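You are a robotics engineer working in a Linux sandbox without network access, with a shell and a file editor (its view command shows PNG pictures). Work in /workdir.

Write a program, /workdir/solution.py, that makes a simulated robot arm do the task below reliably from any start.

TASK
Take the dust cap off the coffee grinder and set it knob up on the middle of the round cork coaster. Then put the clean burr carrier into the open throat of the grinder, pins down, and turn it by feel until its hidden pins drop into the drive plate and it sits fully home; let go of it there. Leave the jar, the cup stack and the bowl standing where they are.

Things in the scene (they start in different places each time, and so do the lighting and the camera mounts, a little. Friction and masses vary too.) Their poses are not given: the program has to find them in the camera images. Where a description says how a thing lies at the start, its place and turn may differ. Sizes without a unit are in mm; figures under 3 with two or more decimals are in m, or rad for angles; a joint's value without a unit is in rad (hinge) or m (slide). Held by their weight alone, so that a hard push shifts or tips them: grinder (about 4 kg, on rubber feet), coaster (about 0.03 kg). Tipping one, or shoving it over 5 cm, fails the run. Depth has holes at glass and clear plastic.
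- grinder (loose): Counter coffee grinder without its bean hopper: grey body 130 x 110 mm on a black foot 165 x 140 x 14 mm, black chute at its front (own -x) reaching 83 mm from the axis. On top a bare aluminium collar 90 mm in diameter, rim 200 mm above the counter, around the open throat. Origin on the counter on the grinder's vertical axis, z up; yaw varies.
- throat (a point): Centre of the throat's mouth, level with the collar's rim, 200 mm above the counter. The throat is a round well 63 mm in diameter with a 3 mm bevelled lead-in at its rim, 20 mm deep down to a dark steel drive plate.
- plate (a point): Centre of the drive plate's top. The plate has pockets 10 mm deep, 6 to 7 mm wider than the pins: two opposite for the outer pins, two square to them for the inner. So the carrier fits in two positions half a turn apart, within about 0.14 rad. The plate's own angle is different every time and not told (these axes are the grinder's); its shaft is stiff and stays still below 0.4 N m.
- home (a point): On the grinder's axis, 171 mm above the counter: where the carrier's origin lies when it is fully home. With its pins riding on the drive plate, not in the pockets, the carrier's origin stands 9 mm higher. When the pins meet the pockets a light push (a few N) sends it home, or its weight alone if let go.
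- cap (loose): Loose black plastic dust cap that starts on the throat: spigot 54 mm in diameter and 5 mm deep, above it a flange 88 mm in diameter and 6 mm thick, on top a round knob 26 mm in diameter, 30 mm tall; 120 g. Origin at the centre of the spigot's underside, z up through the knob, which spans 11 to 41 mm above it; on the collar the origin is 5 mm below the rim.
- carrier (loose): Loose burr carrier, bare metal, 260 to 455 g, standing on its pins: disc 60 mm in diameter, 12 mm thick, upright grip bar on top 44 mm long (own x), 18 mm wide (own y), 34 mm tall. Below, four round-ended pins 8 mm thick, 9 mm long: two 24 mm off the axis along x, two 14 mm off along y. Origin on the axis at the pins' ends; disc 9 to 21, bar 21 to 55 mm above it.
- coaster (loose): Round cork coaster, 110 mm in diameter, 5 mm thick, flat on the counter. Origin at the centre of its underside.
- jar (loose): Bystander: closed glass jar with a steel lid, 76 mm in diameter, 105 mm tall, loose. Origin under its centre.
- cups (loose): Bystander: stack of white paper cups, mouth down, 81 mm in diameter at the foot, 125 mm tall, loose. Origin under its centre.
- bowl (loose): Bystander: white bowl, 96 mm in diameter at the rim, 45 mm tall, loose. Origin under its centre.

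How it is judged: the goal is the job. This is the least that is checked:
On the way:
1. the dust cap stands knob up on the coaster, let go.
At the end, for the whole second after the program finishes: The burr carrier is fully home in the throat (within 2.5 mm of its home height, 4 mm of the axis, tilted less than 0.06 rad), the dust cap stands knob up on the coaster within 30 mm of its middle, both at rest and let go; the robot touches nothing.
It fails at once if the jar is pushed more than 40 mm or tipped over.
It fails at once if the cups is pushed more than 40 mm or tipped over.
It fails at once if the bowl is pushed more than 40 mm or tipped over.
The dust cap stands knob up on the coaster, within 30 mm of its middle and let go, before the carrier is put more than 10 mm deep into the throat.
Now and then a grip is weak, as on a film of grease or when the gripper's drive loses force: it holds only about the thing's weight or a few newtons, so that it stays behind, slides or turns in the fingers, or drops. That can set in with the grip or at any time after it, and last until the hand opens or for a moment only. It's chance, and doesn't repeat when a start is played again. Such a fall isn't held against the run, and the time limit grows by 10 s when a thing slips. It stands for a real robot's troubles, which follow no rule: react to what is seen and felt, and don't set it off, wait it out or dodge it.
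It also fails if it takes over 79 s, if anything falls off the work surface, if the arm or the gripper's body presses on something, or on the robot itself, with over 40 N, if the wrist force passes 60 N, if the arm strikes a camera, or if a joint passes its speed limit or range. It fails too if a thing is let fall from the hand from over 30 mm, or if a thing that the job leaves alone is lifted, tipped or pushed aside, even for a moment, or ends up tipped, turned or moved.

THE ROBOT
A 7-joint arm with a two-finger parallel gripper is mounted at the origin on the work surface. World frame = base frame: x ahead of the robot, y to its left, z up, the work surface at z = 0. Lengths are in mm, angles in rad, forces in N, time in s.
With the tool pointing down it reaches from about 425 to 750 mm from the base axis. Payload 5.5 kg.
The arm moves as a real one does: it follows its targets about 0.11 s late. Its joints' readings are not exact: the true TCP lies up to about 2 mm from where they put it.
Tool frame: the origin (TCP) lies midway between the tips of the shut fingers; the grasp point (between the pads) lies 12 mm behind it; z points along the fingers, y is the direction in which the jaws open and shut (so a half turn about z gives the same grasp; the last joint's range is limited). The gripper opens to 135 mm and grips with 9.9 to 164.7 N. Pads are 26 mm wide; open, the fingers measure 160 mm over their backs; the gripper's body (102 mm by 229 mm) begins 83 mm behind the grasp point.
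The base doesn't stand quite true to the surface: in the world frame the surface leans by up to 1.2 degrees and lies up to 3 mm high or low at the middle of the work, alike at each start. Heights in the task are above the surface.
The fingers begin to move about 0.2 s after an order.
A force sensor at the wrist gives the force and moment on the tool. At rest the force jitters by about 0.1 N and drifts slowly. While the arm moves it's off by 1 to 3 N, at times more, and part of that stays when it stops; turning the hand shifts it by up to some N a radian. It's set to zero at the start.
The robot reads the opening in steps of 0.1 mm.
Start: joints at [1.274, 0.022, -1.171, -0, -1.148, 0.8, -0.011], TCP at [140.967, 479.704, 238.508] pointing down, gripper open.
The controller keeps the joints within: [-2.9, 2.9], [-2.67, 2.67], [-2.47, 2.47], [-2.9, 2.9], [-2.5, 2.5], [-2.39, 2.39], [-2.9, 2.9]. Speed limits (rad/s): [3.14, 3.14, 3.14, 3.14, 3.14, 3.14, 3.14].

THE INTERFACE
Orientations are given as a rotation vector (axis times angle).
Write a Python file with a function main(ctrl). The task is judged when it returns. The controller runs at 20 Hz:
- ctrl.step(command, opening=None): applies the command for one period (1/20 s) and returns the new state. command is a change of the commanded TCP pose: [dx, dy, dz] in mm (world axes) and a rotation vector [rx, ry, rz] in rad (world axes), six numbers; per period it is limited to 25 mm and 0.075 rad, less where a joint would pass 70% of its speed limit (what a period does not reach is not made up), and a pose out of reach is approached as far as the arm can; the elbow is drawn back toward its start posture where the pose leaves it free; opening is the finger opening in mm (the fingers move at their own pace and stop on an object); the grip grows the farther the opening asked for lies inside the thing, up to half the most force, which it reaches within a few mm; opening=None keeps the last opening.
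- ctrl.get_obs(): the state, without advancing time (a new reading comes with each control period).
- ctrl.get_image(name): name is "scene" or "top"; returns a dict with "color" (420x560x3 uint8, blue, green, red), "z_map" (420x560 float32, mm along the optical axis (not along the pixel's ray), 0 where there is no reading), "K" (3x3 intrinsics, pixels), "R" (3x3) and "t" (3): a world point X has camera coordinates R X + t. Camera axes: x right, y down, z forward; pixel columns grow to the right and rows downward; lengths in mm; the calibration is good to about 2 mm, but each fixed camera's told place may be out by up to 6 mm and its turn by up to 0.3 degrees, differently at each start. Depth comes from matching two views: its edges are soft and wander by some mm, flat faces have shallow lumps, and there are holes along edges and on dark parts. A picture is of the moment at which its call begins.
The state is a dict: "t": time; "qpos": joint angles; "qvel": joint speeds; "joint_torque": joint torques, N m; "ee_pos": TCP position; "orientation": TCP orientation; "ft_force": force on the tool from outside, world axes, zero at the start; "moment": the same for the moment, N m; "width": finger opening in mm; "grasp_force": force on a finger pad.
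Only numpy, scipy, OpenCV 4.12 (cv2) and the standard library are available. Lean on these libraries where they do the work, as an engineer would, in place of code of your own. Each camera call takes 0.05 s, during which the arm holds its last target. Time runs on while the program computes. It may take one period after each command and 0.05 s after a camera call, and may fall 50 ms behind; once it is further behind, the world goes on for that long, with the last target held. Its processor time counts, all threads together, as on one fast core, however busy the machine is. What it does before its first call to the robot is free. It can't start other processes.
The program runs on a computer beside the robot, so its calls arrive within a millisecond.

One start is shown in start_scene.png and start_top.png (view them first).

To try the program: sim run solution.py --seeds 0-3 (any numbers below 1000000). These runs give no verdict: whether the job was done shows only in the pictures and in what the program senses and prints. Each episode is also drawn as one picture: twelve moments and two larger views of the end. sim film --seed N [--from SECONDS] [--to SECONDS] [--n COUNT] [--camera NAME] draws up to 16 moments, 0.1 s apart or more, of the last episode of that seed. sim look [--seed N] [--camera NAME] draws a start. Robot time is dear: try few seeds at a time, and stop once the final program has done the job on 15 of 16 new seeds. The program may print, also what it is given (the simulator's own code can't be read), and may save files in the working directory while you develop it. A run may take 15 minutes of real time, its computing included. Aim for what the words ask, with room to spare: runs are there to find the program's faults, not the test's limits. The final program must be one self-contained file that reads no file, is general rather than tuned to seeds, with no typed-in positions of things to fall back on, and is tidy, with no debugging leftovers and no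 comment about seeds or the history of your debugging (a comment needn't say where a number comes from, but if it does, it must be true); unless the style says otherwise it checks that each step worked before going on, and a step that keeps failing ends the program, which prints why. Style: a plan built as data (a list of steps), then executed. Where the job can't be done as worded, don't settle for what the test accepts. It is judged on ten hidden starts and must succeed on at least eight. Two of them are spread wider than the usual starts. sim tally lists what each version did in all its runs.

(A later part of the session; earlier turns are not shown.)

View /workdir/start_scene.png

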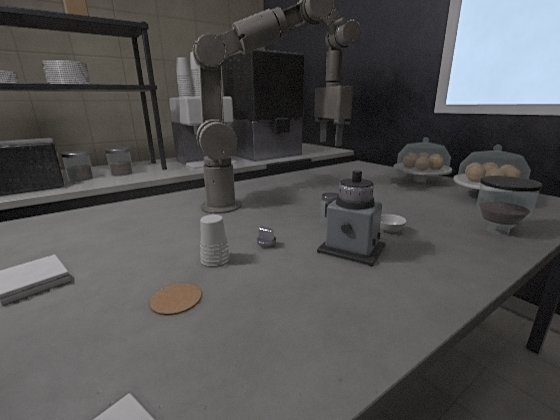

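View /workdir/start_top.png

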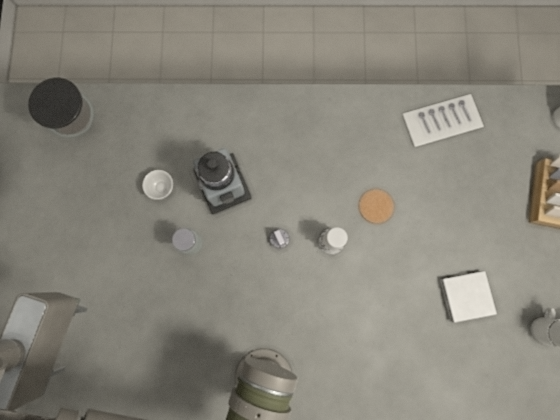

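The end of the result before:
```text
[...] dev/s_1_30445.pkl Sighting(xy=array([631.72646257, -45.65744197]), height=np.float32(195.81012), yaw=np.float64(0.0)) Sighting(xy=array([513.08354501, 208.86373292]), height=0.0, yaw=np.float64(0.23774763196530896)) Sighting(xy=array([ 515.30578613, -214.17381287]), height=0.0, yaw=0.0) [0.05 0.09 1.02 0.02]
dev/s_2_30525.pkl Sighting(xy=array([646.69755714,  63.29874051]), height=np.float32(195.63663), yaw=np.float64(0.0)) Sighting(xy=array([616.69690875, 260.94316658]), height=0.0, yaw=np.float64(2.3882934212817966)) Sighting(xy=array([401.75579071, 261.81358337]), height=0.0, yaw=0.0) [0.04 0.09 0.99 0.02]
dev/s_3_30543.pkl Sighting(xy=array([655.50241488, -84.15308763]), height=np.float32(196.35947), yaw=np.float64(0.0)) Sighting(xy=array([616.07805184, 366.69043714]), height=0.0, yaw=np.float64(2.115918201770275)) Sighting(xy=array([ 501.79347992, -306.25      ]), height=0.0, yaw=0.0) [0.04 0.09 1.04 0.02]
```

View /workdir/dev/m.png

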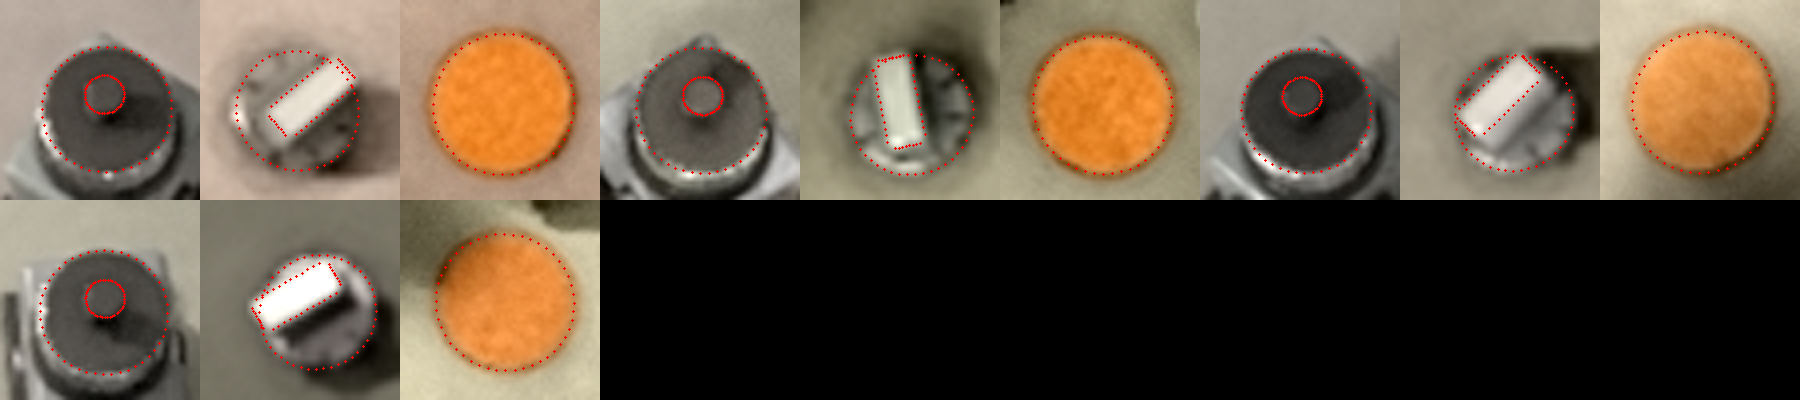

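```bash
cd /workdir; cat > dev/exp1_body.py <<'E'
import pickle
def main(ctrl):
    v=View(ctrl,5);cap=v.find_cap();n=v.normal();log=[];pics=[]
    o=ctrl.get_obs();S={'p':o['ee_pos'].copy(),'R':Rotation.from_rotvec(o['orientation']),'o':o,'tag':''}
    def step(dp,dr=np.zeros(3),op=None):
        S['p']=S['p']+dp;S['o']=ctrl.step(np.r_[dp,dr],op);log.append(dict(S['o'],cmd=S['p'].copy(),tag=S['tag']));return S['o']
    def ori(y):
        x=heading(y);x=x-n*(x@n);x/=np.linalg.norm(x);return Rotation.from_matrix(np.c_[x,np.cross(-n,x),-n])
    def move(p,y,T,op=None):
        d=p-S['p'];r=(ori(y)*S['R'].inv()).as_rotvec();S['R']=ori(y);s=np.linspace(0,1,int(T/DT)+1);s=3*s**2-2*s**3
        for k in np.diff(s): step(d*k,r*k,op)
    def wait(k,op=None):
        for _ in range(k): step(np.zeros(3),op=op)
    def probe(d,sp,F,L):
        f0=S['o']['ft_force']
        for i in range(int(L/sp/DT)):
            o=step(d*sp*DT)
            if -(o['ft_force']-f0)@d>F:break
        wait(8);print(S['tag'],S['o']['ee_pos'],S['p'],S['o']['ft_force']-f0,S['o']['moment'])
    y=azimuth(cap.xy)+np.pi;P=lambda h:v.point(cap.xy,h)
    print(P(236))
    S['tag']='up';move(S['p']+[0,0,50],azimuth(S['p'])+np.pi,.6,0)
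    S['tag']='go';move(P(280),y,2.2);move(P(248),y,.5);wait(10)
    S['tag']='knob';probe(-n,6,3,25);dz=S['o']['ee_pos'][2]-P(236)[2]
    pics.append(ctrl.get_image('scene'))
    S['tag']='open';move(P(250),y,.4,125);wait(25);move(P(188+dz),y,1);wait(10)
    pics.append(ctrl.get_image('scene'))
    for y2 in (y,y+np.pi/2):
        S['tag']='turn';move(P(188+dz),y2,1.8);wait(8);pics.append(ctrl.get_image('scene'))
        for s in (1,-1):
            S['tag']='side';probe(s*heading(y2+np.pi/2),6,1.5,35)
            S['tag']='back';move(P(188+dz),y2,.6);wait(6)
    S['tag']='turn';move(P(260),y+np.pi/2,.8);move(P(260),y-np.pi/2,6,18);wait(8)
    pics.append(ctrl.get_image('scene'))
    pickle.dump((log,pics),open('/workdir/dev/exp1.pkl','wb'))
E
cat dev/p1_head.py dev/p2_vision.py dev/exp1_body.py > dev/exp1.py; sim run dev/exp1.py --seeds 0
cat > dev/show.py <<'E'
import pickle,numpy as np,cv2
np.set_printoptions(precision=2,suppress=True,linewidth=200)
log,pics=pickle.load(open('dev/exp1.pkl','rb'))
for i,l in enumerate(log):
    near=l['tag'] in('knob','side') and any(x['tag']!=l['tag'] for x in log[i:i+16])
    if near or i%5==0: print('%.2f'%l['t'],l['tag'],l['ee_pos'],l['cmd']-l['ee_pos'],l['ft_force'],l['moment']*1000//1,l['width'],'%.2f'%l['qpos'][6])
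cv2.imwrite('dev/m.png',np.hstack([cv2.resize(p['color'][90:230,280:375],None,fx=4,fy=4,interpolation=cv2.INTER_CUBIC) for p in pics]))
E
python3 dev/show.py
```

View /workdir/dev/m.png

```text
seed 0: ran (40.53 s, 0.13 s of it while the program computed)
  peaks (forces smoothed over 0.04 s; joint_speed as a share of its limit): {'wrist_N': 7.31, 'joint_speed': 0.41}
  printed:
    [646.50092593  63.18611111 243.84597868]
    knob [646.96349203  63.54807675 239.89045921] [646.56744527  63.27652879 238.44634076] [-1.30524835  0.45993535  6.98347259] [-0.19904984  0.06740516  0.07069838]
    side [647.93678677  48.86777429 192.39132138] [647.98918832  47.95866631 191.89045921] [-1.08263405  4.67796406 -0.25776963] [ 1.06195234 -0.03719286  0.14522954]
    side [644.73527016  82.87889575 192.29723557] [644.57493929  82.89221614 191.89045921] [ 0.99925695 -2.64566857 -0.56665046] [-0.7526722  -0.41141896  0.13090026]
    side [664.11805222  64.94431401 192.3193657 ] [664.71414421  64.96618967 191.89045921] [-5.71596672 -0.80704391  1.21607777] [-0.0448289   1.51017235  0.02259332]
    side [630.00654214  62.10443745 192.43010178] [629.18343969  61.4935774  191.89045921] [ 5.89906503 -0.13961336 -1.83106451] [ 0.02843887 -1.05725164 -0.00588332]
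seed 0 drawn, picture: /workdir/pics/film_5_0.png
1 run
0.43 up [140.83 479.39 237.97] [-0.    0.    1.16] [-0.05  0.01  0.02] [ 4. 10. -2.] 135.219 -0.01
0.68 up [141.14 480.38 254.44] [-0.31 -1.   11.92] [-1.27  0.3  -0.19] [-25.  27. -10.] 122.615 -0.01
0.93 up [141.05 480.08 284.45] [-0.22 -0.7   3.52] [-0.17 -0.14  0.31] [-30.   2. -13.] 73.295 -0.01
1.18 go [146.45 476.84 288.56] [ 12.49 -12.36  -0.6 ] [-0.64  2.03  0.14] [221.  92.  -7.] 22.741999999999997 -0.01
1.43 go [184.15 442.58 288.55] [ 23.16 -17.92  -0.6 ] [ 0.34 -0.22 -0.24] [64. 54. 10.] 0.41100000000000003 -0.01
1.68 go [246.95 391.51 288.76] [ 30.12 -24.25  -0.83] [ 1.12 -0.33 -0.26] [ 20. -13.   3.] 0.41100000000000003 -0.04
1.93 go [324.1  325.63 288.77] [ 35.18 -26.05  -0.86] [ 4.13 -1.74  1.24] [-100.  -62.   16.] 0.41100000000000003 -0.07
2.18 go [409.63 255.9  288.3 ] [ 35.43 -26.91  -0.4 ] [ 3.71 -2.48 -0.33] [-101. -142.   33.] 0.41100000000000003 -0.10
2.43 go [492.76 187.08 288.53] [ 32.73 -24.3   -0.66] [ 6.49 -3.89 -0.87] [-145. -203.   46.] 0.41100000000000003 -0.10
2.68 go [565.29 127.04 288.63] [ 26.4  -18.74  -0.77] [ 6.81 -5.93 -0.81] [-235. -252.   63.] 0.41100000000000003 -0.07
2.93 go [618.28  83.13 288.51] [ 16.44 -10.25  -0.66] [ 8.08 -6.44  0.14] [-247. -307.   59.] 0.41100000000000003 -0.03
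3.18 go [643.41  62.55 288.34] [ 3.09  0.64 -1.39] [ 7.8  -7.97 -0.11] [-303. -313.   78.] 0.41100000000000003 -0.01
3.43 go [646.21  63.15 275.96] [ 0.29  0.04 -8.85] [ 6.94 -6.86 -0.26] [-210. -234.   73.] 0.41100000000000003 -0.01
3.68 go [646.89  63.44 256.63] [-0.39 -0.25 -0.79] [ 7.   -6.86 -0.96] [-220. -213.   84.] 0.41100000000000003 -0.01
3.93 go [646.71  63.42 256.41] [-0.21 -0.23 -0.56] [ 6.83 -6.94 -0.42] [-217. -204.   75.] 0.41100000000000003 -0.01
4.18 knob [646.37  63.44 256.34] [ 0.13 -0.25 -0.8 ] [ 6.99 -6.94 -0.18] [-223. -221.   84.] 0.41100000000000003 -0.01
4.43 knob [646.2   63.45 255.04] [ 0.31 -0.25 -0.99] [ 6.96 -6.72 -0.37] [-210. -226.   65.] 0.41100000000000003 -0.01
4.68 knob [646.08  63.44 253.51] [ 0.44 -0.24 -0.97] [ 6.61 -7.24  0.17] [-224. -203.   78.] 0.41100000000000003 -0.01
4.93 knob [646.08  63.44 252.02] [ 0.44 -0.22 -0.97] [ 7.05 -6.69 -0.16] [-220. -198.   77.] 0.41100000000000003 -0.01
5.18 knob [646.13  63.46 250.53] [ 0.39 -0.24 -0.98] [ 6.77 -7.25 -0.12] [-227. -209.   70.] 0.41100000000000003 -0.01
5.43 knob [646.26  63.46 249.06] [ 0.27 -0.24 -1.02] [ 6.89 -7.05 -0.1 ] [-236. -211.   82.] 0.41100000000000003 -0.01
5.68 knob [646.86  63.52 247.71] [-0.32 -0.29 -1.17] [ 7.09 -7.11  0.26] [-230. -201.   81.] 0.41100000000000003 -0.01
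5.93 knob [647.04  63.55 246.26] [-0.49 -0.3  -1.22] [ 7.29 -6.84 -0.06] [-232. -216.   78.] 0.41100000000000003 -0.01
6.18 knob [647.28  63.56 244.82] [-0.73 -0.31 -1.27] [ 7.08 -6.83 -0.02] [-221. -219.   82.] 0.41100000000000003 -0.01
6.43 knob [647.54  63.58 243.38] [-0.98 -0.33 -1.33] [ 7.08 -6.92 -0.05] [-229. -223.   83.] 0.41100000000000003 -0.01
6.68 knob [647.82  63.62 241.95] [-1.26 -0.35 -1.41] [ 7.36 -6.8   0.08] [-210. -204.   82.] 0.41100000000000003 -0.01
6.73 knob [647.74  63.61 241.64] [-1.17 -0.34 -1.39] [ 7.25 -6.83  0.19] [-212. -221.   70.] 0.41100000000000003 -0.01
6.78 knob [647.35  63.58 241.24] [-0.79 -0.31 -1.29] [ 6.61 -6.78 -0.02] [-228. -197.   82.] 0.41100000000000003 -0.01
6.83 knob [647.11  63.56 240.88] [-0.54 -0.29 -1.23] [ 6.62 -6.72 -0.06] [-230. -193.   71.] 0.41100000000000003 -0.01
6.88 knob [647.01  63.55 240.54] [-0.45 -0.28 -1.19] [ 6.86 -6.58  0.01] [-222. -200.   74.] 0.41100000000000003 -0.01
6.93 knob [646.98  63.54 240.23] [-0.41 -0.27 -1.19] [ 6.9  -6.57  0.22] [-216. -210.   66.] 0.41100000000000003 -0.01
6.98 knob [646.93  63.55 239.92] [-0.37 -0.28 -1.18] [ 6.68 -6.66  0.71] [-209. -218.   78.] 0.41100000000000003 -0.01
7.03 knob [646.95  63.54 239.9 ] [-0.39 -0.26 -1.46] [ 6.3  -6.97  4.5 ] [-196.  -52.   68.] 0.41100000000000003 -0.01
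7.08 knob [646.96  63.54 239.89] [-0.39 -0.26 -1.44] [ 5.98 -6.76  6.37] [-209.   54.   72.] 0.41100000000000003 -0.01
7.13 knob [646.97  63.54 239.89] [-0.4  -0.27 -1.44] [ 5.57 -6.72  6.57] [-196.   76.   71.] 0.41100000000000003 -0.01
7.18 knob [646.96  63.55 239.88] [-0.39 -0.27 -1.44] [ 5.51 -6.61  6.65] [-201.   71.   77.] 0.41100000000000003 -0.01
7.23 knob [646.96  63.55 239.88] [-0.4  -0.27 -1.44] [ 5.74 -6.66  6.64] [-209.   72.   80.] 0.41100000000000003 -0.01
7.28 knob [646.96  63.55 239.89] [-0.4  -0.27 -1.45] [ 5.81 -6.58  6.73] [-213.   69.   80.] 0.41100000000000003 -0.01
7.33 knob [646.97  63.55 239.89] [-0.4  -0.27 -1.44] [ 5.61 -6.6   6.65] [-216.   78.   72.] 0.41100000000000003 -0.01
7.38 knob [646.96  63.54 239.89] [-0.4  -0.26 -1.44] [ 5.82 -6.89  6.91] [-207.   82.   78.] 0.41100000000000003 -0.01
7.43 knob [646.96  63.55 239.89] [-0.4  -0.27 -1.44] [ 5.75 -6.73  7.05] [-200.   67.   70.] 0.41100000000000003 -0.01
7.73 open [647.78  63.61 244.13] [-1.26 -0.39  7.58] [ 7.79 -6.1  -1.07] [-210. -302.   80.] 4.795 -0.01
7.98 open [646.01  63.43 259.42] [ 0.49 -0.25 -1.58] [ 7.04 -7.15  0.33] [-223. -218.   84.] 52.333999999999996 -0.01
8.23 open [646.4   63.46 258.44] [ 0.1  -0.28 -0.6 ] [ 7.17 -6.91  0.19] [-215. -222.   72.] 102.75 -0.01
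8.48 open [646.59  63.48 258.35] [-0.09 -0.29 -0.51] [ 7.04 -7.02  0.25] [-230. -207.   71.] 124.807 -0.01
8.73 open [646.71  63.49 258.44] [-0.21 -0.3  -0.6 ] [ 7.17 -7.    0.24] [-231. -213.   74.] 124.944 -0.01
8.98 open [646.81  63.49 258.51] [-0.31 -0.31 -0.66] [ 6.86 -7.11  0.33] [-235. -225.   89.] 124.944 -0.01
9.23 open [646.89  63.5  258.56] [-0.39 -0.31 -2.56] [ 6.83 -7.09  0.19] [-234. -209.   81.] 124.944 -0.01
9.48 open [647.17  63.55 245.97] [-0.67 -0.36 -6.7 ] [ 7.45 -7.16 -0.26] [-238. -256.   79.] 124.944 -0.01
9.73 open [646.94  63.57 224.11] [-0.44 -0.38 -9.  ] [ 7.21 -7.09 -0.12] [-235. -227.   82.] 124.944 -0.01
9.98 open [646.65  63.57 202.46] [-0.15 -0.38 -6.56] [ 6.43 -6.85 -0.64] [-245. -212.   78.] 124.944 -0.01
10.23 open [646.61  63.59 192.58] [-0.11 -0.4  -0.69] [ 7.05 -6.98 -0.24] [-236. -210.   78.] 124.944 -0.01
10.48 open [646.45  63.57 192.35] [ 0.05 -0.39 -0.46] [ 7.4  -6.97  0.02] [-242. -220.   88.] 124.944 -0.01
10.78 turn [646.14  63.55 192.19] [ 0.37 -0.36 -0.3 ] [ 7.15 -7.17  0.18] [-221. -220.   78.] 124.944 -0.01
11.03 turn [645.88  63.53 192.05] [ 0.62 -0.34 -0.16] [ 7.18 -7.04  0.11] [-233. -231.   80.] 124.944 -0.01
11.28 turn [645.65  63.5  191.92] [ 0.85 -0.31 -0.03] [ 7.06 -7.12 -0.16] [-224. -221.   78.] 124.944 -0.01
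11.53 turn [646.4   63.57 193.1 ] [ 0.1  -0.38 -1.21] [ 6.94 -7.01  0.12] [-230. -213.   74.] 124.944 -0.01
11.78 turn [646.74  63.6  193.77] [-0.24 -0.41 -1.88] [ 7.43 -6.96 -0.07] [-217. -216.   74.] 124.944 -0.01
12.03 turn [646.78  63.61 193.63] [-0.28 -0.42 -1.74] [ 7.4  -7.23 -0.36] [-235. -232.   80.] 124.944 -0.01
12.28 turn [646.25  63.54 192.38] [ 0.25 -0.36 -0.49] [ 7.09 -6.82 -0.22] [-221. -206.   90.] 124.944 -0.01
12.53 turn [647.09  63.64 192.64] [-0.59 -0.46 -0.75] [ 7.41 -6.54  0.1 ] [-223. -221.   78.] 124.944 -0.01
12.78 turn [646.83  63.6  192.53] [-0.33 -0.42 -0.64] [ 7.33 -6.64  0.07] [-220. -226.   87.] 124.944 -0.01
13.08 side [646.64  63.59 192.45] [-0.05 -1.3  -0.56] [ 7.53 -6.75  0.18] [-219. -233.   81.] 124.944 -0.01
13.33 side [646.6   62.4  192.43] [ 0.13 -1.61 -0.54] [ 6.88 -7.06 -0.07] [-232. -204.   73.] 124.944 -0.01
13.58 side [646.69  60.38 192.43] [ 0.19 -1.08 -0.54] [ 6.83 -6.8   0.16] [-227. -217.   91.] 124.944 -0.02
13.83 side [647.5   58.81 192.45] [-0.47 -1.   -0.56] [ 6.85 -7.05 -0.09] [-240. -208.   83.] 124.944 -0.02
14.08 side [647.71  57.32 192.48] [-0.54 -1.   -0.59] [ 6.81 -6.6   0.3 ] [-220. -196.   82.] 124.944 -0.02
14.33 side [647.44  55.79 192.39] [-0.12 -0.97 -0.5 ] [ 6.86 -6.81  0.16] [-219. -205.   74.] 124.944 -0.02
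14.58 side [647.65  54.31 192.42] [-0.18 -0.97 -0.53] [ 7.01 -6.89 -0.24] [-230. -208.   68.] 124.944 -0.03
14.83 side [647.85  52.8  192.45] [-0.24 -0.96 -0.56] [ 6.76 -7.04 -0.13] [-225. -210.   88.] 124.944 -0.03
15.08 side [648.04  51.32 192.47] [-0.29 -0.97 -0.58] [ 6.76 -6.74  0.07] [-229. -202.   80.] 124.944 -0.03
15.18 side [648.12  50.71 192.47] [-0.31 -0.96 -0.58] [ 6.74 -6.86  0.13] [-229. -193.   78.] 124.944 -0.03
15.23 side [648.16  50.42 192.48] [-0.31 -0.97 -0.59] [ 7.03 -7.31  0.06] [-227. -211.   74.] 124.944 -0.03
15.28 side [648.2   50.11 192.49] [-0.32 -0.95 -0.6 ] [ 7.03 -7.03  0.15] [-249. -216.   69.] 124.944 -0.03
15.33 side [648.16  49.8  192.47] [-0.26 -0.95 -0.58] [ 7.15 -6.97  0.09] [-227. -230.   81.] 124.944 -0.03
15.38 side [647.89  49.49 192.4 ] [ 0.04 -0.94 -0.51] [ 6.67 -7.39 -0.1 ] [-247. -185.   71.] 124.944 -0.03
15.43 side [647.86  49.19 192.38] [ 0.1  -0.93 -0.48] [ 6.92 -6.81 -0.17] [-142. -218.   68.] 124.944 -0.03
15.48 side [647.87  49.01 192.38] [ 0.11 -1.05 -0.49] [ 6.31 -4.21  0.09] [ 487. -140.   97.] 125.081 -0.03
15.53 side [647.9   48.93 192.38] [ 0.09 -0.97 -0.49] [ 6.38 -2.83 -0.08] [ 861. -114.  107.] 125.081 -0.03
15.58 side [647.92  48.89 192.38] [ 0.07 -0.93 -0.49] [ 6.48 -2.34 -0.07] [ 977. -109.  111.] 125.081 -0.03
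15.63 side [647.92  48.89 192.38] [ 0.07 -0.93 -0.49] [ 6.55 -2.15 -0.17] [1009.  -85.  121.] 125.081 -0.03
15.68 side [647.93  48.88 192.39] [ 0.06 -0.92 -0.5 ] [ 6.66 -1.9  -0.  ] [1072.  -98.  122.] 125.081 -0.03
15.73 side [647.93  48.87 192.38] [ 0.06 -0.91 -0.49] [ 6.36 -1.83 -0.06] [1073.  -68.  122.] 125.081 -0.03
15.78 side [647.93  48.87 192.39] [ 0.05 -0.92 -0.5 ] [ 6.49 -1.86 -0.11] [1075.  -61.  127.] 125.081 -0.03
15.83 side [647.93  48.87 192.38] [ 0.06 -0.91 -0.49] [ 6.29 -1.77  0.  ] [1060.  -49.  130.] 125.081 -0.03
15.88 side [647.94  48.87 192.39] [ 0.05 -0.91 -0.5 ] [ 6.35 -1.97 -0.16] [1061.  -38.  145.] 125.081 -0.03
16.08 back [647.93  48.87 192.39] [-0.39  3.67 -0.5 ] [ 6.17 -2.07 -0.16] [1076.  -27.  131.] 125.081 -0.03
16.33 back [647.36  56.08 192.4 ] [-0.73  5.78 -0.5 ] [ 6.79 -6.95  0.25] [-218. -192.   64.] 124.944 -0.02
16.58 back [646.69  62.92 192.38] [-0.19  0.27 -0.49] [ 7.83 -6.68 -0.03] [-211. -276.   76.] 124.944 -0.01
16.83 side [646.21  63.62 192.29] [ 0.24  0.17 -0.4 ] [ 7.1  -6.74 -0.28] [-231. -216.   76.] 124.944 -0.01
17.08 side [646.54  65.15 192.29] [-0.24  0.13 -0.4 ] [ 7.37 -7.02  0.54] [-228. -234.   74.] 124.944 -0.01
17.33 side [646.61  66.68 192.29] [-0.45  0.09 -0.39] [ 7.07 -7.09 -0.22] [-231. -216.   81.] 124.944 -0.01
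17.58 side [646.46  68.16 192.29] [-0.46  0.1  -0.4 ] [ 6.81 -7.42 -0.47] [-248. -203.   71.] 124.944 -0.00
17.83 side [646.29  69.66 192.29] [-0.43  0.1  -0.4 ] [ 6.6  -6.83 -0.32] [-229. -210.   78.] 124.944 -0.00
18.08 side [646.14  71.16 192.29] [-0.42  0.09 -0.4 ] [ 7.26 -6.85 -0.19] [-228. -210.   79.] 124.944 0.00
18.33 side [645.97  72.66 192.3 ] [-0.4   0.08 -0.41] [ 7.28 -7.44 -0.03] [-233. -222.   80.] 124.944 0.00
18.58 side [645.79  74.16 192.29] [-0.37  0.08 -0.4 ] [ 7.16 -7.26  0.35] [-244. -217.   80.] 124.944 0.01
18.83 side [645.62  75.66 192.3 ] [-0.35  0.07 -0.4 ] [ 6.85 -6.74  0.03] [-224. -201.   72.] 124.944 0.01
19.08 side [645.44  77.15 192.29] [-0.31  0.07 -0.4 ] [ 7.18 -7.31 -0.18] [-238. -231.   79.] 124.944 0.01
19.33 side [645.26  78.65 192.29] [-0.28  0.06 -0.4 ] [ 6.81 -7.06 -0.5 ] [-224. -212.   89.] 124.944 0.01
19.58 side [645.08  80.14 192.28] [-0.24  0.06 -0.39] [ 7.52 -6.73 -0.06] [-215. -222.   80.] 124.944 0.01
19.73 side [644.96  81.04 192.29] [-0.21  0.07 -0.4 ] [ 7.24 -6.77  0.48] [-233. -221.   85.] 124.944 0.02
19.78 side [644.94  81.34 192.29] [-0.22  0.06 -0.4 ] [ 7.45 -6.72  0.29] [-223. -213.   78.] 124.944 0.02
19.83 side [644.89  81.64 192.28] [-0.2   0.05 -0.39] [ 7.12 -6.85  0.07] [-225. -222.   79.] 124.944 0.02
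19.88 side [644.86  81.93 192.29] [-0.2   0.07 -0.4 ] [ 6.98 -6.82  0.12] [-221. -220.   74.] 124.944 0.02
19.93 side [644.81  82.23 192.3 ] [-0.18  0.06 -0.41] [ 7.09 -6.72  0.  ] [-229. -217.   79.] 124.944 0.02
19.98 side [644.78  82.53 192.3 ] [-0.18  0.06 -0.4 ] [ 7.02 -7.02  0.24] [-232. -207.   74.] 124.944 0.02
20.03 side [644.75  82.79 192.29] [-0.17  0.1  -0.4 ] [ 7.4  -8.23  0.24] [-576. -269.   96.] 124.944 0.02
20.08 side [644.74  82.92 192.3 ] [-0.17 -0.02 -0.41] [ 7.64 -9.29  0.17] [-894. -382.  114.] 125.081 0.02
20.13 side [644.74  82.78 192.29] [-0.17  0.11 -0.4 ] [ 7.6  -7.87 -0.28] [-461. -334.  110.] 125.081 0.02
20.18 side [644.74  82.83 192.29] [-0.17  0.06 -0.4 ] [ 7.83 -8.38 -0.65] [-597. -380.  128.] 125.081 0.02
20.23 side [644.74  82.84 192.29] [-0.16  0.05 -0.4 ] [ 7.93 -8.76 -0.71] [-657. -381.  126.] 125.081 0.02
20.28 side [644.73  82.85 192.29] [-0.16  0.04 -0.4 ] [ 7.71 -8.87 -0.58] [-657. -395.  130.] 125.081 0.02
20.33 side [644.74  82.86 192.3 ] [-0.16  0.03 -0.41] [ 7.9  -8.76 -0.63] [-696. -395.  124.] 125.081 0.02
20.38 side [644.74  82.87 192.3 ] [-0.16  0.03 -0.41] [ 7.97 -8.92 -0.65] [-718. -409.  127.] 125.081 0.02
20.43 side [644.74  82.88 192.3 ] [-0.16  0.01 -0.41] [ 8.1  -9.19 -0.71] [-753. -412.  130.] 125.081 0.02
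20.58 back [644.74  82.88 192.29] [ 0.19 -3.58 -0.4 ] [ 7.97 -9.   -0.67] [-752. -424.  137.] 125.081 0.02
20.83 back [645.75  74.47 192.3 ] [ 0.4  -7.69 -0.41] [ 6.89 -7.15  0.59] [-232. -221.   88.] 124.944 0.00
21.08 back [646.87  64.01 192.3 ] [-0.37 -0.82 -0.41] [ 7.13 -7.49  0.16] [-268. -219.   83.] 124.944 -0.01
21.33 turn [646.95  63.32 192.31] [-0.44 -0.14 -0.42] [ 7.23 -6.82  0.24] [-220. -201.   70.] 124.944 -0.01
21.58 turn [646.95  63.23 192.3 ] [-0.45 -0.04 -0.41] [ 6.76 -6.09 -0.32] [-203. -214.   74.] 124.944 -0.07
21.83 turn [646.96  63.09 192.3 ] [-0.46  0.09 -0.41] [ 6.97 -4.39  0.44] [-156. -181.   44.] 124.944 -0.26
22.08 turn [646.98  62.91 192.3 ] [-0.48  0.28 -0.41] [ 5.33 -3.03  0.44] [ -86. -145.   37.] 124.944 -0.54
22.33 turn [647.    62.74 192.3 ] [-0.5   0.44 -0.41] [ 3.49 -0.32  0.31] [-33. -81.  21.] 124.944 -0.86
22.58 turn [647.4   62.65 192.83] [-0.89  0.53 -0.94] [-0.52  0.16  0.22] [-3. 23.  0.] 124.944 -1.17
22.83 turn [647.64  62.62 193.18] [-1.14  0.57 -1.29] [-1.82  1.01 -0.11] [21. 94. 12.] 124.944 -1.42
23.08 turn [647.75  62.6  193.34] [-1.25  0.58 -1.44] [-3.63 -0.12  0.26] [-32. 122.  -3.] 124.944 -1.56
23.33 turn [646.99  62.53 193.43] [-0.49  0.66 -1.54] [-3.74  0.38 -0.16] [  6. 141.  -9.] 124.944 -1.58
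23.63 side [647.2   62.55 193.57] [-0.11  0.7  -1.68] [-3.35  0.21  0.29] [ -2. 101. -14.] 124.944 -1.58
23.88 side [647.    62.86 192.38] [ 1.59  0.53 -0.49] [-3.62  0.23 -0.31] [  2. 127. -18.] 124.944 -1.58
24.13 side [648.45  63.63 192.17] [ 1.63 -0.1  -0.28] [-3.35  0.25 -0.24] [ -5. 107.   1.] 124.944 -1.58
24.38 side [650.8   63.83 192.36] [ 0.78 -0.15 -0.47] [-3.51 -0.28  0.12] [-22. 111.  -6.] 124.944 -1.58
24.63 side [652.53  63.98 192.41] [ 0.54 -0.15 -0.52] [-3.75  0.4   0.02] [ 13. 127.  -9.] 124.944 -1.58
24.88 side [654.1   64.12 192.43] [ 0.46 -0.14 -0.54] [-3.93  0.44  0.19] [ -2. 138.   2.] 124.944 -1.58
25.13 side [655.62  64.23 192.44] [ 0.44 -0.11 -0.55] [-3.67  0.21 -0.16] [-16. 125.  -2.] 124.944 -1.58
25.38 side [657.12  64.35 192.44] [ 0.43 -0.08 -0.55] [-3.74  0.22 -0.25] [  0. 120.  -3.] 124.944 -1.58
25.63 side [658.62  64.47 192.44] [ 0.43 -0.06 -0.55] [-3.7  -0.04  0.2 ] [-23. 113. -12.] 124.944 -1.58
25.88 side [660.1   64.62 192.44] [ 0.43 -0.06 -0.54] [-3.73  0.17  0.32] [-12. 127.  -9.] 124.944 -1.58
26.13 side [661.61  64.73 192.43] [ 0.42 -0.02 -0.54] [-3.62 -0.02  0.26] [ -9. 120.  -3.] 124.944 -1.58
26.28 side [662.51  64.81 192.44] [ 0.42 -0.02 -0.55] [-3.81  0.16  0.07] [-20. 122. -13.] 124.944 -1.58
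26.33 side [662.8   64.83 192.44] [ 0.42 -0.01 -0.55] [-3.65 -0.14  0.1 ] [-12. 127. -10.] 124.944 -1.58
26.38 side [663.1   64.85 192.44] [ 0.42  0.   -0.55] [-4.03 -0.38 -0.09] [-15. 127.  -5.] 124.944 -1.58
26.43 side [663.41  64.88 192.44] [ 0.41  0.   -0.55] [-3.85 -0.32  0.03] [-17. 130. -14.] 124.944 -1.58
26.48 side [663.7   64.89 192.44] [ 0.42  0.02 -0.55] [-3.83 -0.19  0.2 ] [-28. 135.  -7.] 124.944 -1.58
26.53 side [663.91  64.91 192.43] [ 0.51  0.03 -0.53] [-4.63 -0.15  0.23] [-29. 357.   2.] 124.944 -1.58
26.58 side [663.93  64.92 192.37] [ 0.78  0.05 -0.48] [-5.51 -0.2   0.4 ] [-35. 498.   1.] 124.944 -1.58
26.63 side [663.97  64.92 192.33] [ 0.74  0.05 -0.44] [-6.15 -0.14  0.56] [-31. 733.   3.] 125.081 -1.58
26.68 side [664.    64.92 192.3 ] [ 0.72  0.04 -0.41] [-6.82 -0.15  1.01] [-32. 894.   9.] 125.081 -1.58
26.73 side [664.02  64.93 192.3 ] [ 0.7   0.04 -0.41] [-7.16 -0.3   1.11] [ -31. 1000.   17.] 125.081 -1.58
26.78 side [664.05  64.93 192.31] [ 0.67  0.04 -0.42] [-7.42 -0.53  1.23] [ -34. 1108.   16.] 125.081 -1.58
26.83 side [664.06  64.93 192.3 ] [ 0.65  0.03 -0.41] [-7.97 -0.31  1.33] [ -38. 1201.   23.] 125.081 -1.58
26.88 side [664.08  64.95 192.31] [ 0.64  0.02 -0.41] [-8.49 -0.39  1.17] [ -42. 1306.   14.] 125.081 -1.58
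26.93 side [664.1   64.93 192.32] [ 0.61  0.03 -0.43] [-8.6  -0.23  1.06] [ -53. 1388.   23.] 125.081 -1.58
26.98 side [664.12  64.94 192.32] [ 0.6   0.02 -0.43] [-9.27 -0.51  1.03] [ -45. 1510.   22.] 125.081 -1.58
27.13 back [664.13  64.93 192.32] [-2.75 -0.29 -0.43] [-9.29 -0.46  1.05] [ -42. 1527.   35.] 125.081 -1.58
27.38 back [655.83  64.26 191.58] [-6.   -0.75  0.31] [-3.53  0.11 -0.39] [ -9. 111. -11.] 124.944 -1.58
27.63 back [647.2   63.53 192.54] [-0.69 -0.34 -0.65] [-4.06  0.51  0.19] [-16. 163. -11.] 124.944 -1.58
27.88 side [646.71  63.49 192.44] [-0.51 -0.33 -0.55] [-3.81  0.32 -0.17] [ -3. 130.  -3.] 124.944 -1.58
28.13 side [645.43  63.39 192.44] [-0.72 -0.38 -0.55] [-3.86  0.47  0.15] [ -4. 131.   4.] 124.944 -1.58
28.38 side [643.92  63.26 192.45] [-0.71 -0.4  -0.56] [-3.42  0.13  0.09] [ -6. 117.   5.] 124.944 -1.58
28.63 side [642.43  63.14 192.44] [-0.7  -0.42 -0.55] [-3.18  0.19 -0.03] [  1. 104. -10.] 124.944 -1.58
28.88 side [640.94  63.01 192.44] [-0.71 -0.44 -0.55] [-3.62  0.23  0.08] [ -5. 120.  -4.] 124.944 -1.58
29.13 side [639.44  62.89 192.44] [-0.7  -0.46 -0.55] [-3.49  0.03  0.25] [-15. 115. -12.] 124.944 -1.58
29.38 side [637.94  62.77 192.44] [-0.7  -0.49 -0.55] [-3.47 -0.1  -0.14] [-18. 120.  -2.] 124.944 -1.58
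29.63 side [636.46  62.64 192.44] [-0.7  -0.5  -0.55] [-3.7   0.11 -0.49] [ -9. 120.   0.] 124.944 -1.58
29.88 side [634.95  62.51 192.44] [-0.69 -0.52 -0.55] [-3.53  0.39 -0.15] [ -5. 128.  13.] 124.944 -1.58
30.13 side [633.45  62.39 192.44] [-0.68 -0.54 -0.55] [-3.65  0.25  0.12] [ -4. 129.   3.] 124.944 -1.58
30.38 side [631.97  62.27 192.45] [-0.69 -0.57 -0.56] [-3.18  0.39 -0.36] [ -3. 110.  -2.] 124.944 -1.58
30.43 side [631.66  62.24 192.44] [-0.68 -0.57 -0.55] [-3.18 -0.18  0.05] [ -3. 113.  -3.] 124.944 -1.58
30.48 side [631.36  62.21 192.44] [-0.69 -0.57 -0.55] [-3.14  0.24  0.09] [ -8. 100.   3.] 124.944 -1.58
30.53 side [631.07  62.19 192.45] [-0.69 -0.58 -0.56] [-3.2   0.02  0.34] [ -5. 108.  -5.] 124.944 -1.58
30.58 side [630.77  62.16 192.44] [-0.69 -0.58 -0.55] [-3.27 -0.07 -0.06] [-18. 110. -10.] 124.944 -1.58
30.63 side [630.47  62.14 192.45] [-0.68 -0.59 -0.56] [-3.48 -0.05  0.03] [-10. 101.  -4.] 124.944 -1.58
30.68 side [630.25  62.11 192.45] [-0.77 -0.59 -0.56] [-2.57  0.18  0.05] [ 21. -88.   2.] 124.944 -1.58
30.73 side [630.2   62.11 192.46] [-1.01 -0.62 -0.57] [-1.65  0.28 -0.89] [  10. -239.    7.] 125.081 -1.58
30.78 side [630.14  62.11 192.44] [-0.95 -0.61 -0.55] [-0.56  0.55 -1.34] [  16. -447.   -8.] 125.081 -1.58
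30.83 side [630.11  62.11 192.43] [-0.92 -0.61 -0.54] [ 0.23  0.4  -1.85] [  18. -595.  -13.] 125.081 -1.58
30.88 side [630.08  62.1  192.43] [-0.9  -0.61 -0.54] [ 0.51  0.33 -1.81] [   5. -692.  -11.] 125.081 -1.58
30.93 side [630.06  62.1  192.43] [-0.87 -0.61 -0.54] [ 1.01  0.31 -2.11] [  17. -793.   -6.] 125.081 -1.58
30.98 side [630.04  62.1  192.44] [-0.86 -0.61 -0.55] [ 1.42  0.21 -2.07] [  17. -894.   -7.] 125.081 -1.58
31.03 side [630.03  62.1  192.44] [-0.84 -0.61 -0.55] [ 1.58  0.25 -2.06] [   12. -1000.   -11.] 125.081 -1.58
31.08 side [630.    62.11 192.42] [-0.81 -0.61 -0.53] [ 2.02  0.25 -2.09] [   16. -1063.   -13.] 125.081 -1.58
31.13 side [630.01  62.1  192.43] [-0.82 -0.61 -0.54] [ 1.86  0.25 -1.99] [   28. -1058.    -6.] 125.081 -1.58
31.38 back [631.26  62.21 192.95] [ 5.4   0.02 -1.06] [-4.    0.32  0.33] [-22. 182.  -2.] 125.081 -1.58
31.63 back [642.74  63.17 192.96] [ 3.36 -0.02 -1.07] [-3.44  0.47  0.5 ] [ -9.  79. -15.] 124.944 -1.58
31.88 back [646.42  63.47 192.4 ] [ 0.08 -0.28 -0.51] [-3.46  0.2   0.06] [ -2. 114. -15.] 124.944 -1.58
32.13 turn [646.51  63.47 193.88] [-0.   -0.28  5.02] [-3.62  0.2  -0.54] [-10. 110.   1.] 124.944 -1.58
32.38 turn [646.69  63.45 217.22] [-0.19 -0.26 12.65] [-3.11 -0.02 -0.15] [ -4. 111. -10.] 124.944 -1.58
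32.63 turn [646.83  63.99 251.25] [-0.33 -0.8   9.59] [-3.19 -0.28  0.84] [ -1. 122. -15.] 124.944 -1.58
32.88 turn [646.73  64.02 268.25] [-0.23 -0.83 -0.4 ] [-3.88  0.05  0.63] [  0. 144.  -6.] 124.944 -1.58
33.13 turn [646.93  64.04 268.61] [-0.43 -0.85 -0.76] [-3.33  0.54 -0.06] [ -1. 124.  -3.] 103.161 -1.56
33.38 turn [647.46  64.08 268.91] [-0.96 -0.89 -1.06] [-3.03  0.54  0.15] [ 5. 92. -8.] 53.019 -1.52
33.63 turn [647.93  64.13 269.17] [-1.43 -0.94 -1.32] [-2.03  0.5  -0.27] [-1. 85. -6.] 18.631999999999998 -1.44
33.88 turn [647.84  64.11 268.47] [-1.34 -0.92 -0.63] [-1.37 -0.28  0.49] [-14.  57. -16.] 17.947000000000003 -1.35
34.13 turn [647.84  64.12 267.93] [-1.34 -0.93 -0.09] [-0.65 -0.12  0.12] [-15.  23.  -9.] 17.947000000000003 -1.23
34.38 turn [647.83  64.12 267.45] [-1.33 -0.93  0.4 ] [ 0.6  -0.49  0.34] [-19. -26.  13.] 17.947000000000003 -1.09
34.63 turn [647.83  64.12 266.99] [-1.33 -0.93  0.85] [ 1.9  -0.24  0.2 ] [-23. -72.   7.] 17.947000000000003 -0.93
34.88 turn [647.83  64.13 266.57] [-1.33 -0.94  1.27] [ 3.37 -0.52  0.24] [ -53. -114.   21.] 17.947000000000003 -0.77
35.13 turn [647.82  64.12 266.21] [-1.32 -0.93  1.64] [ 5.27 -2.97  0.03] [ -80. -153.   28.] 17.947000000000003 -0.59
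35.38 turn [647.81  64.11 265.92] [-1.31 -0.92  1.93] [ 6.21 -3.66  0.24] [-149. -186.   58.] 17.947000000000003 -0.40
35.63 turn [647.81  64.11 265.67] [-1.31 -0.92  2.18] [ 6.9  -4.94 -0.25] [-174. -211.   71.] 17.947000000000003 -0.20
35.88 turn [647.82  64.11 265.51] [-1.32 -0.93  2.33] [ 6.86 -7.26  0.44] [-239. -210.   72.] 17.947000000000003 -0.01
36.13 turn [647.82  64.12 265.41] [-1.32 -0.93  2.43] [ 6.72 -8.8   0.28] [-286. -233.   90.] 17.947000000000003 0.19
36.38 turn [647.83  64.11 265.38] [-1.32 -0.93  2.47] [  6.53 -10.66  -0.36] [-346. -214.  108.] 17.947000000000003 0.38
36.63 turn [647.82  64.11 265.4 ] [-1.32 -0.92  2.45] [  6.31 -11.91  -0.01] [-380. -182.  137.] 17.947000000000003 0.57
36.88 turn [647.83  64.12 265.45] [-1.33 -0.93  2.39] [  5.73 -13.06   0.15] [-429. -195.  133.] 17.947000000000003 0.75
37.13 turn [647.82  64.12 265.52] [-1.32 -0.93  2.33] [  4.87 -15.15   0.15] [-471. -159.  140.] 17.947000000000003 0.92
37.38 turn [647.79  64.1  265.55] [-1.29 -0.91  2.29] [  4.23 -16.1    0.37] [-516. -136.  152.] 17.947000000000003 1.07
37.63 turn [647.76  64.11 265.6 ] [-1.26 -0.92  2.25] [  2.76 -16.84  -0.37] [-548. -100.  164.] 17.947000000000003 1.21
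37.88 turn [647.73  64.1  265.63] [-1.23 -0.92  2.21] [  1.45 -17.04   0.41] [-555.  -64.  157.] 17.947000000000003 1.33
38.13 turn [647.71  64.09 265.67] [-1.21 -0.9   2.18] [  0.82 -17.61  -0.17] [-586.  -46.  165.] 17.947000000000003 1.43
38.38 turn [647.47  64.09 266.05] [-0.97 -0.9   1.8 ] [  0.74 -17.78   0.39] [-564.  -19.  163.] 17.947000000000003 1.50
38.63 turn [646.95  63.02 267.86] [-0.45  0.17 -0.01] [ -0.35 -17.29  -0.5 ] [-564.    7.  161.] 17.947000000000003 1.55
38.88 turn [646.79  62.39 268.28] [-0.29  0.8  -0.44] [ -0.02 -17.73  -0.23] [-563.   -3.  165.] 17.947000000000003 1.56
39.13 turn [647.1   63.37 268.46] [-0.6  -0.18 -0.61] [ -0.09 -16.88  -0.09] [-555.   15.  160.] 17.947000000000003 1.56
```

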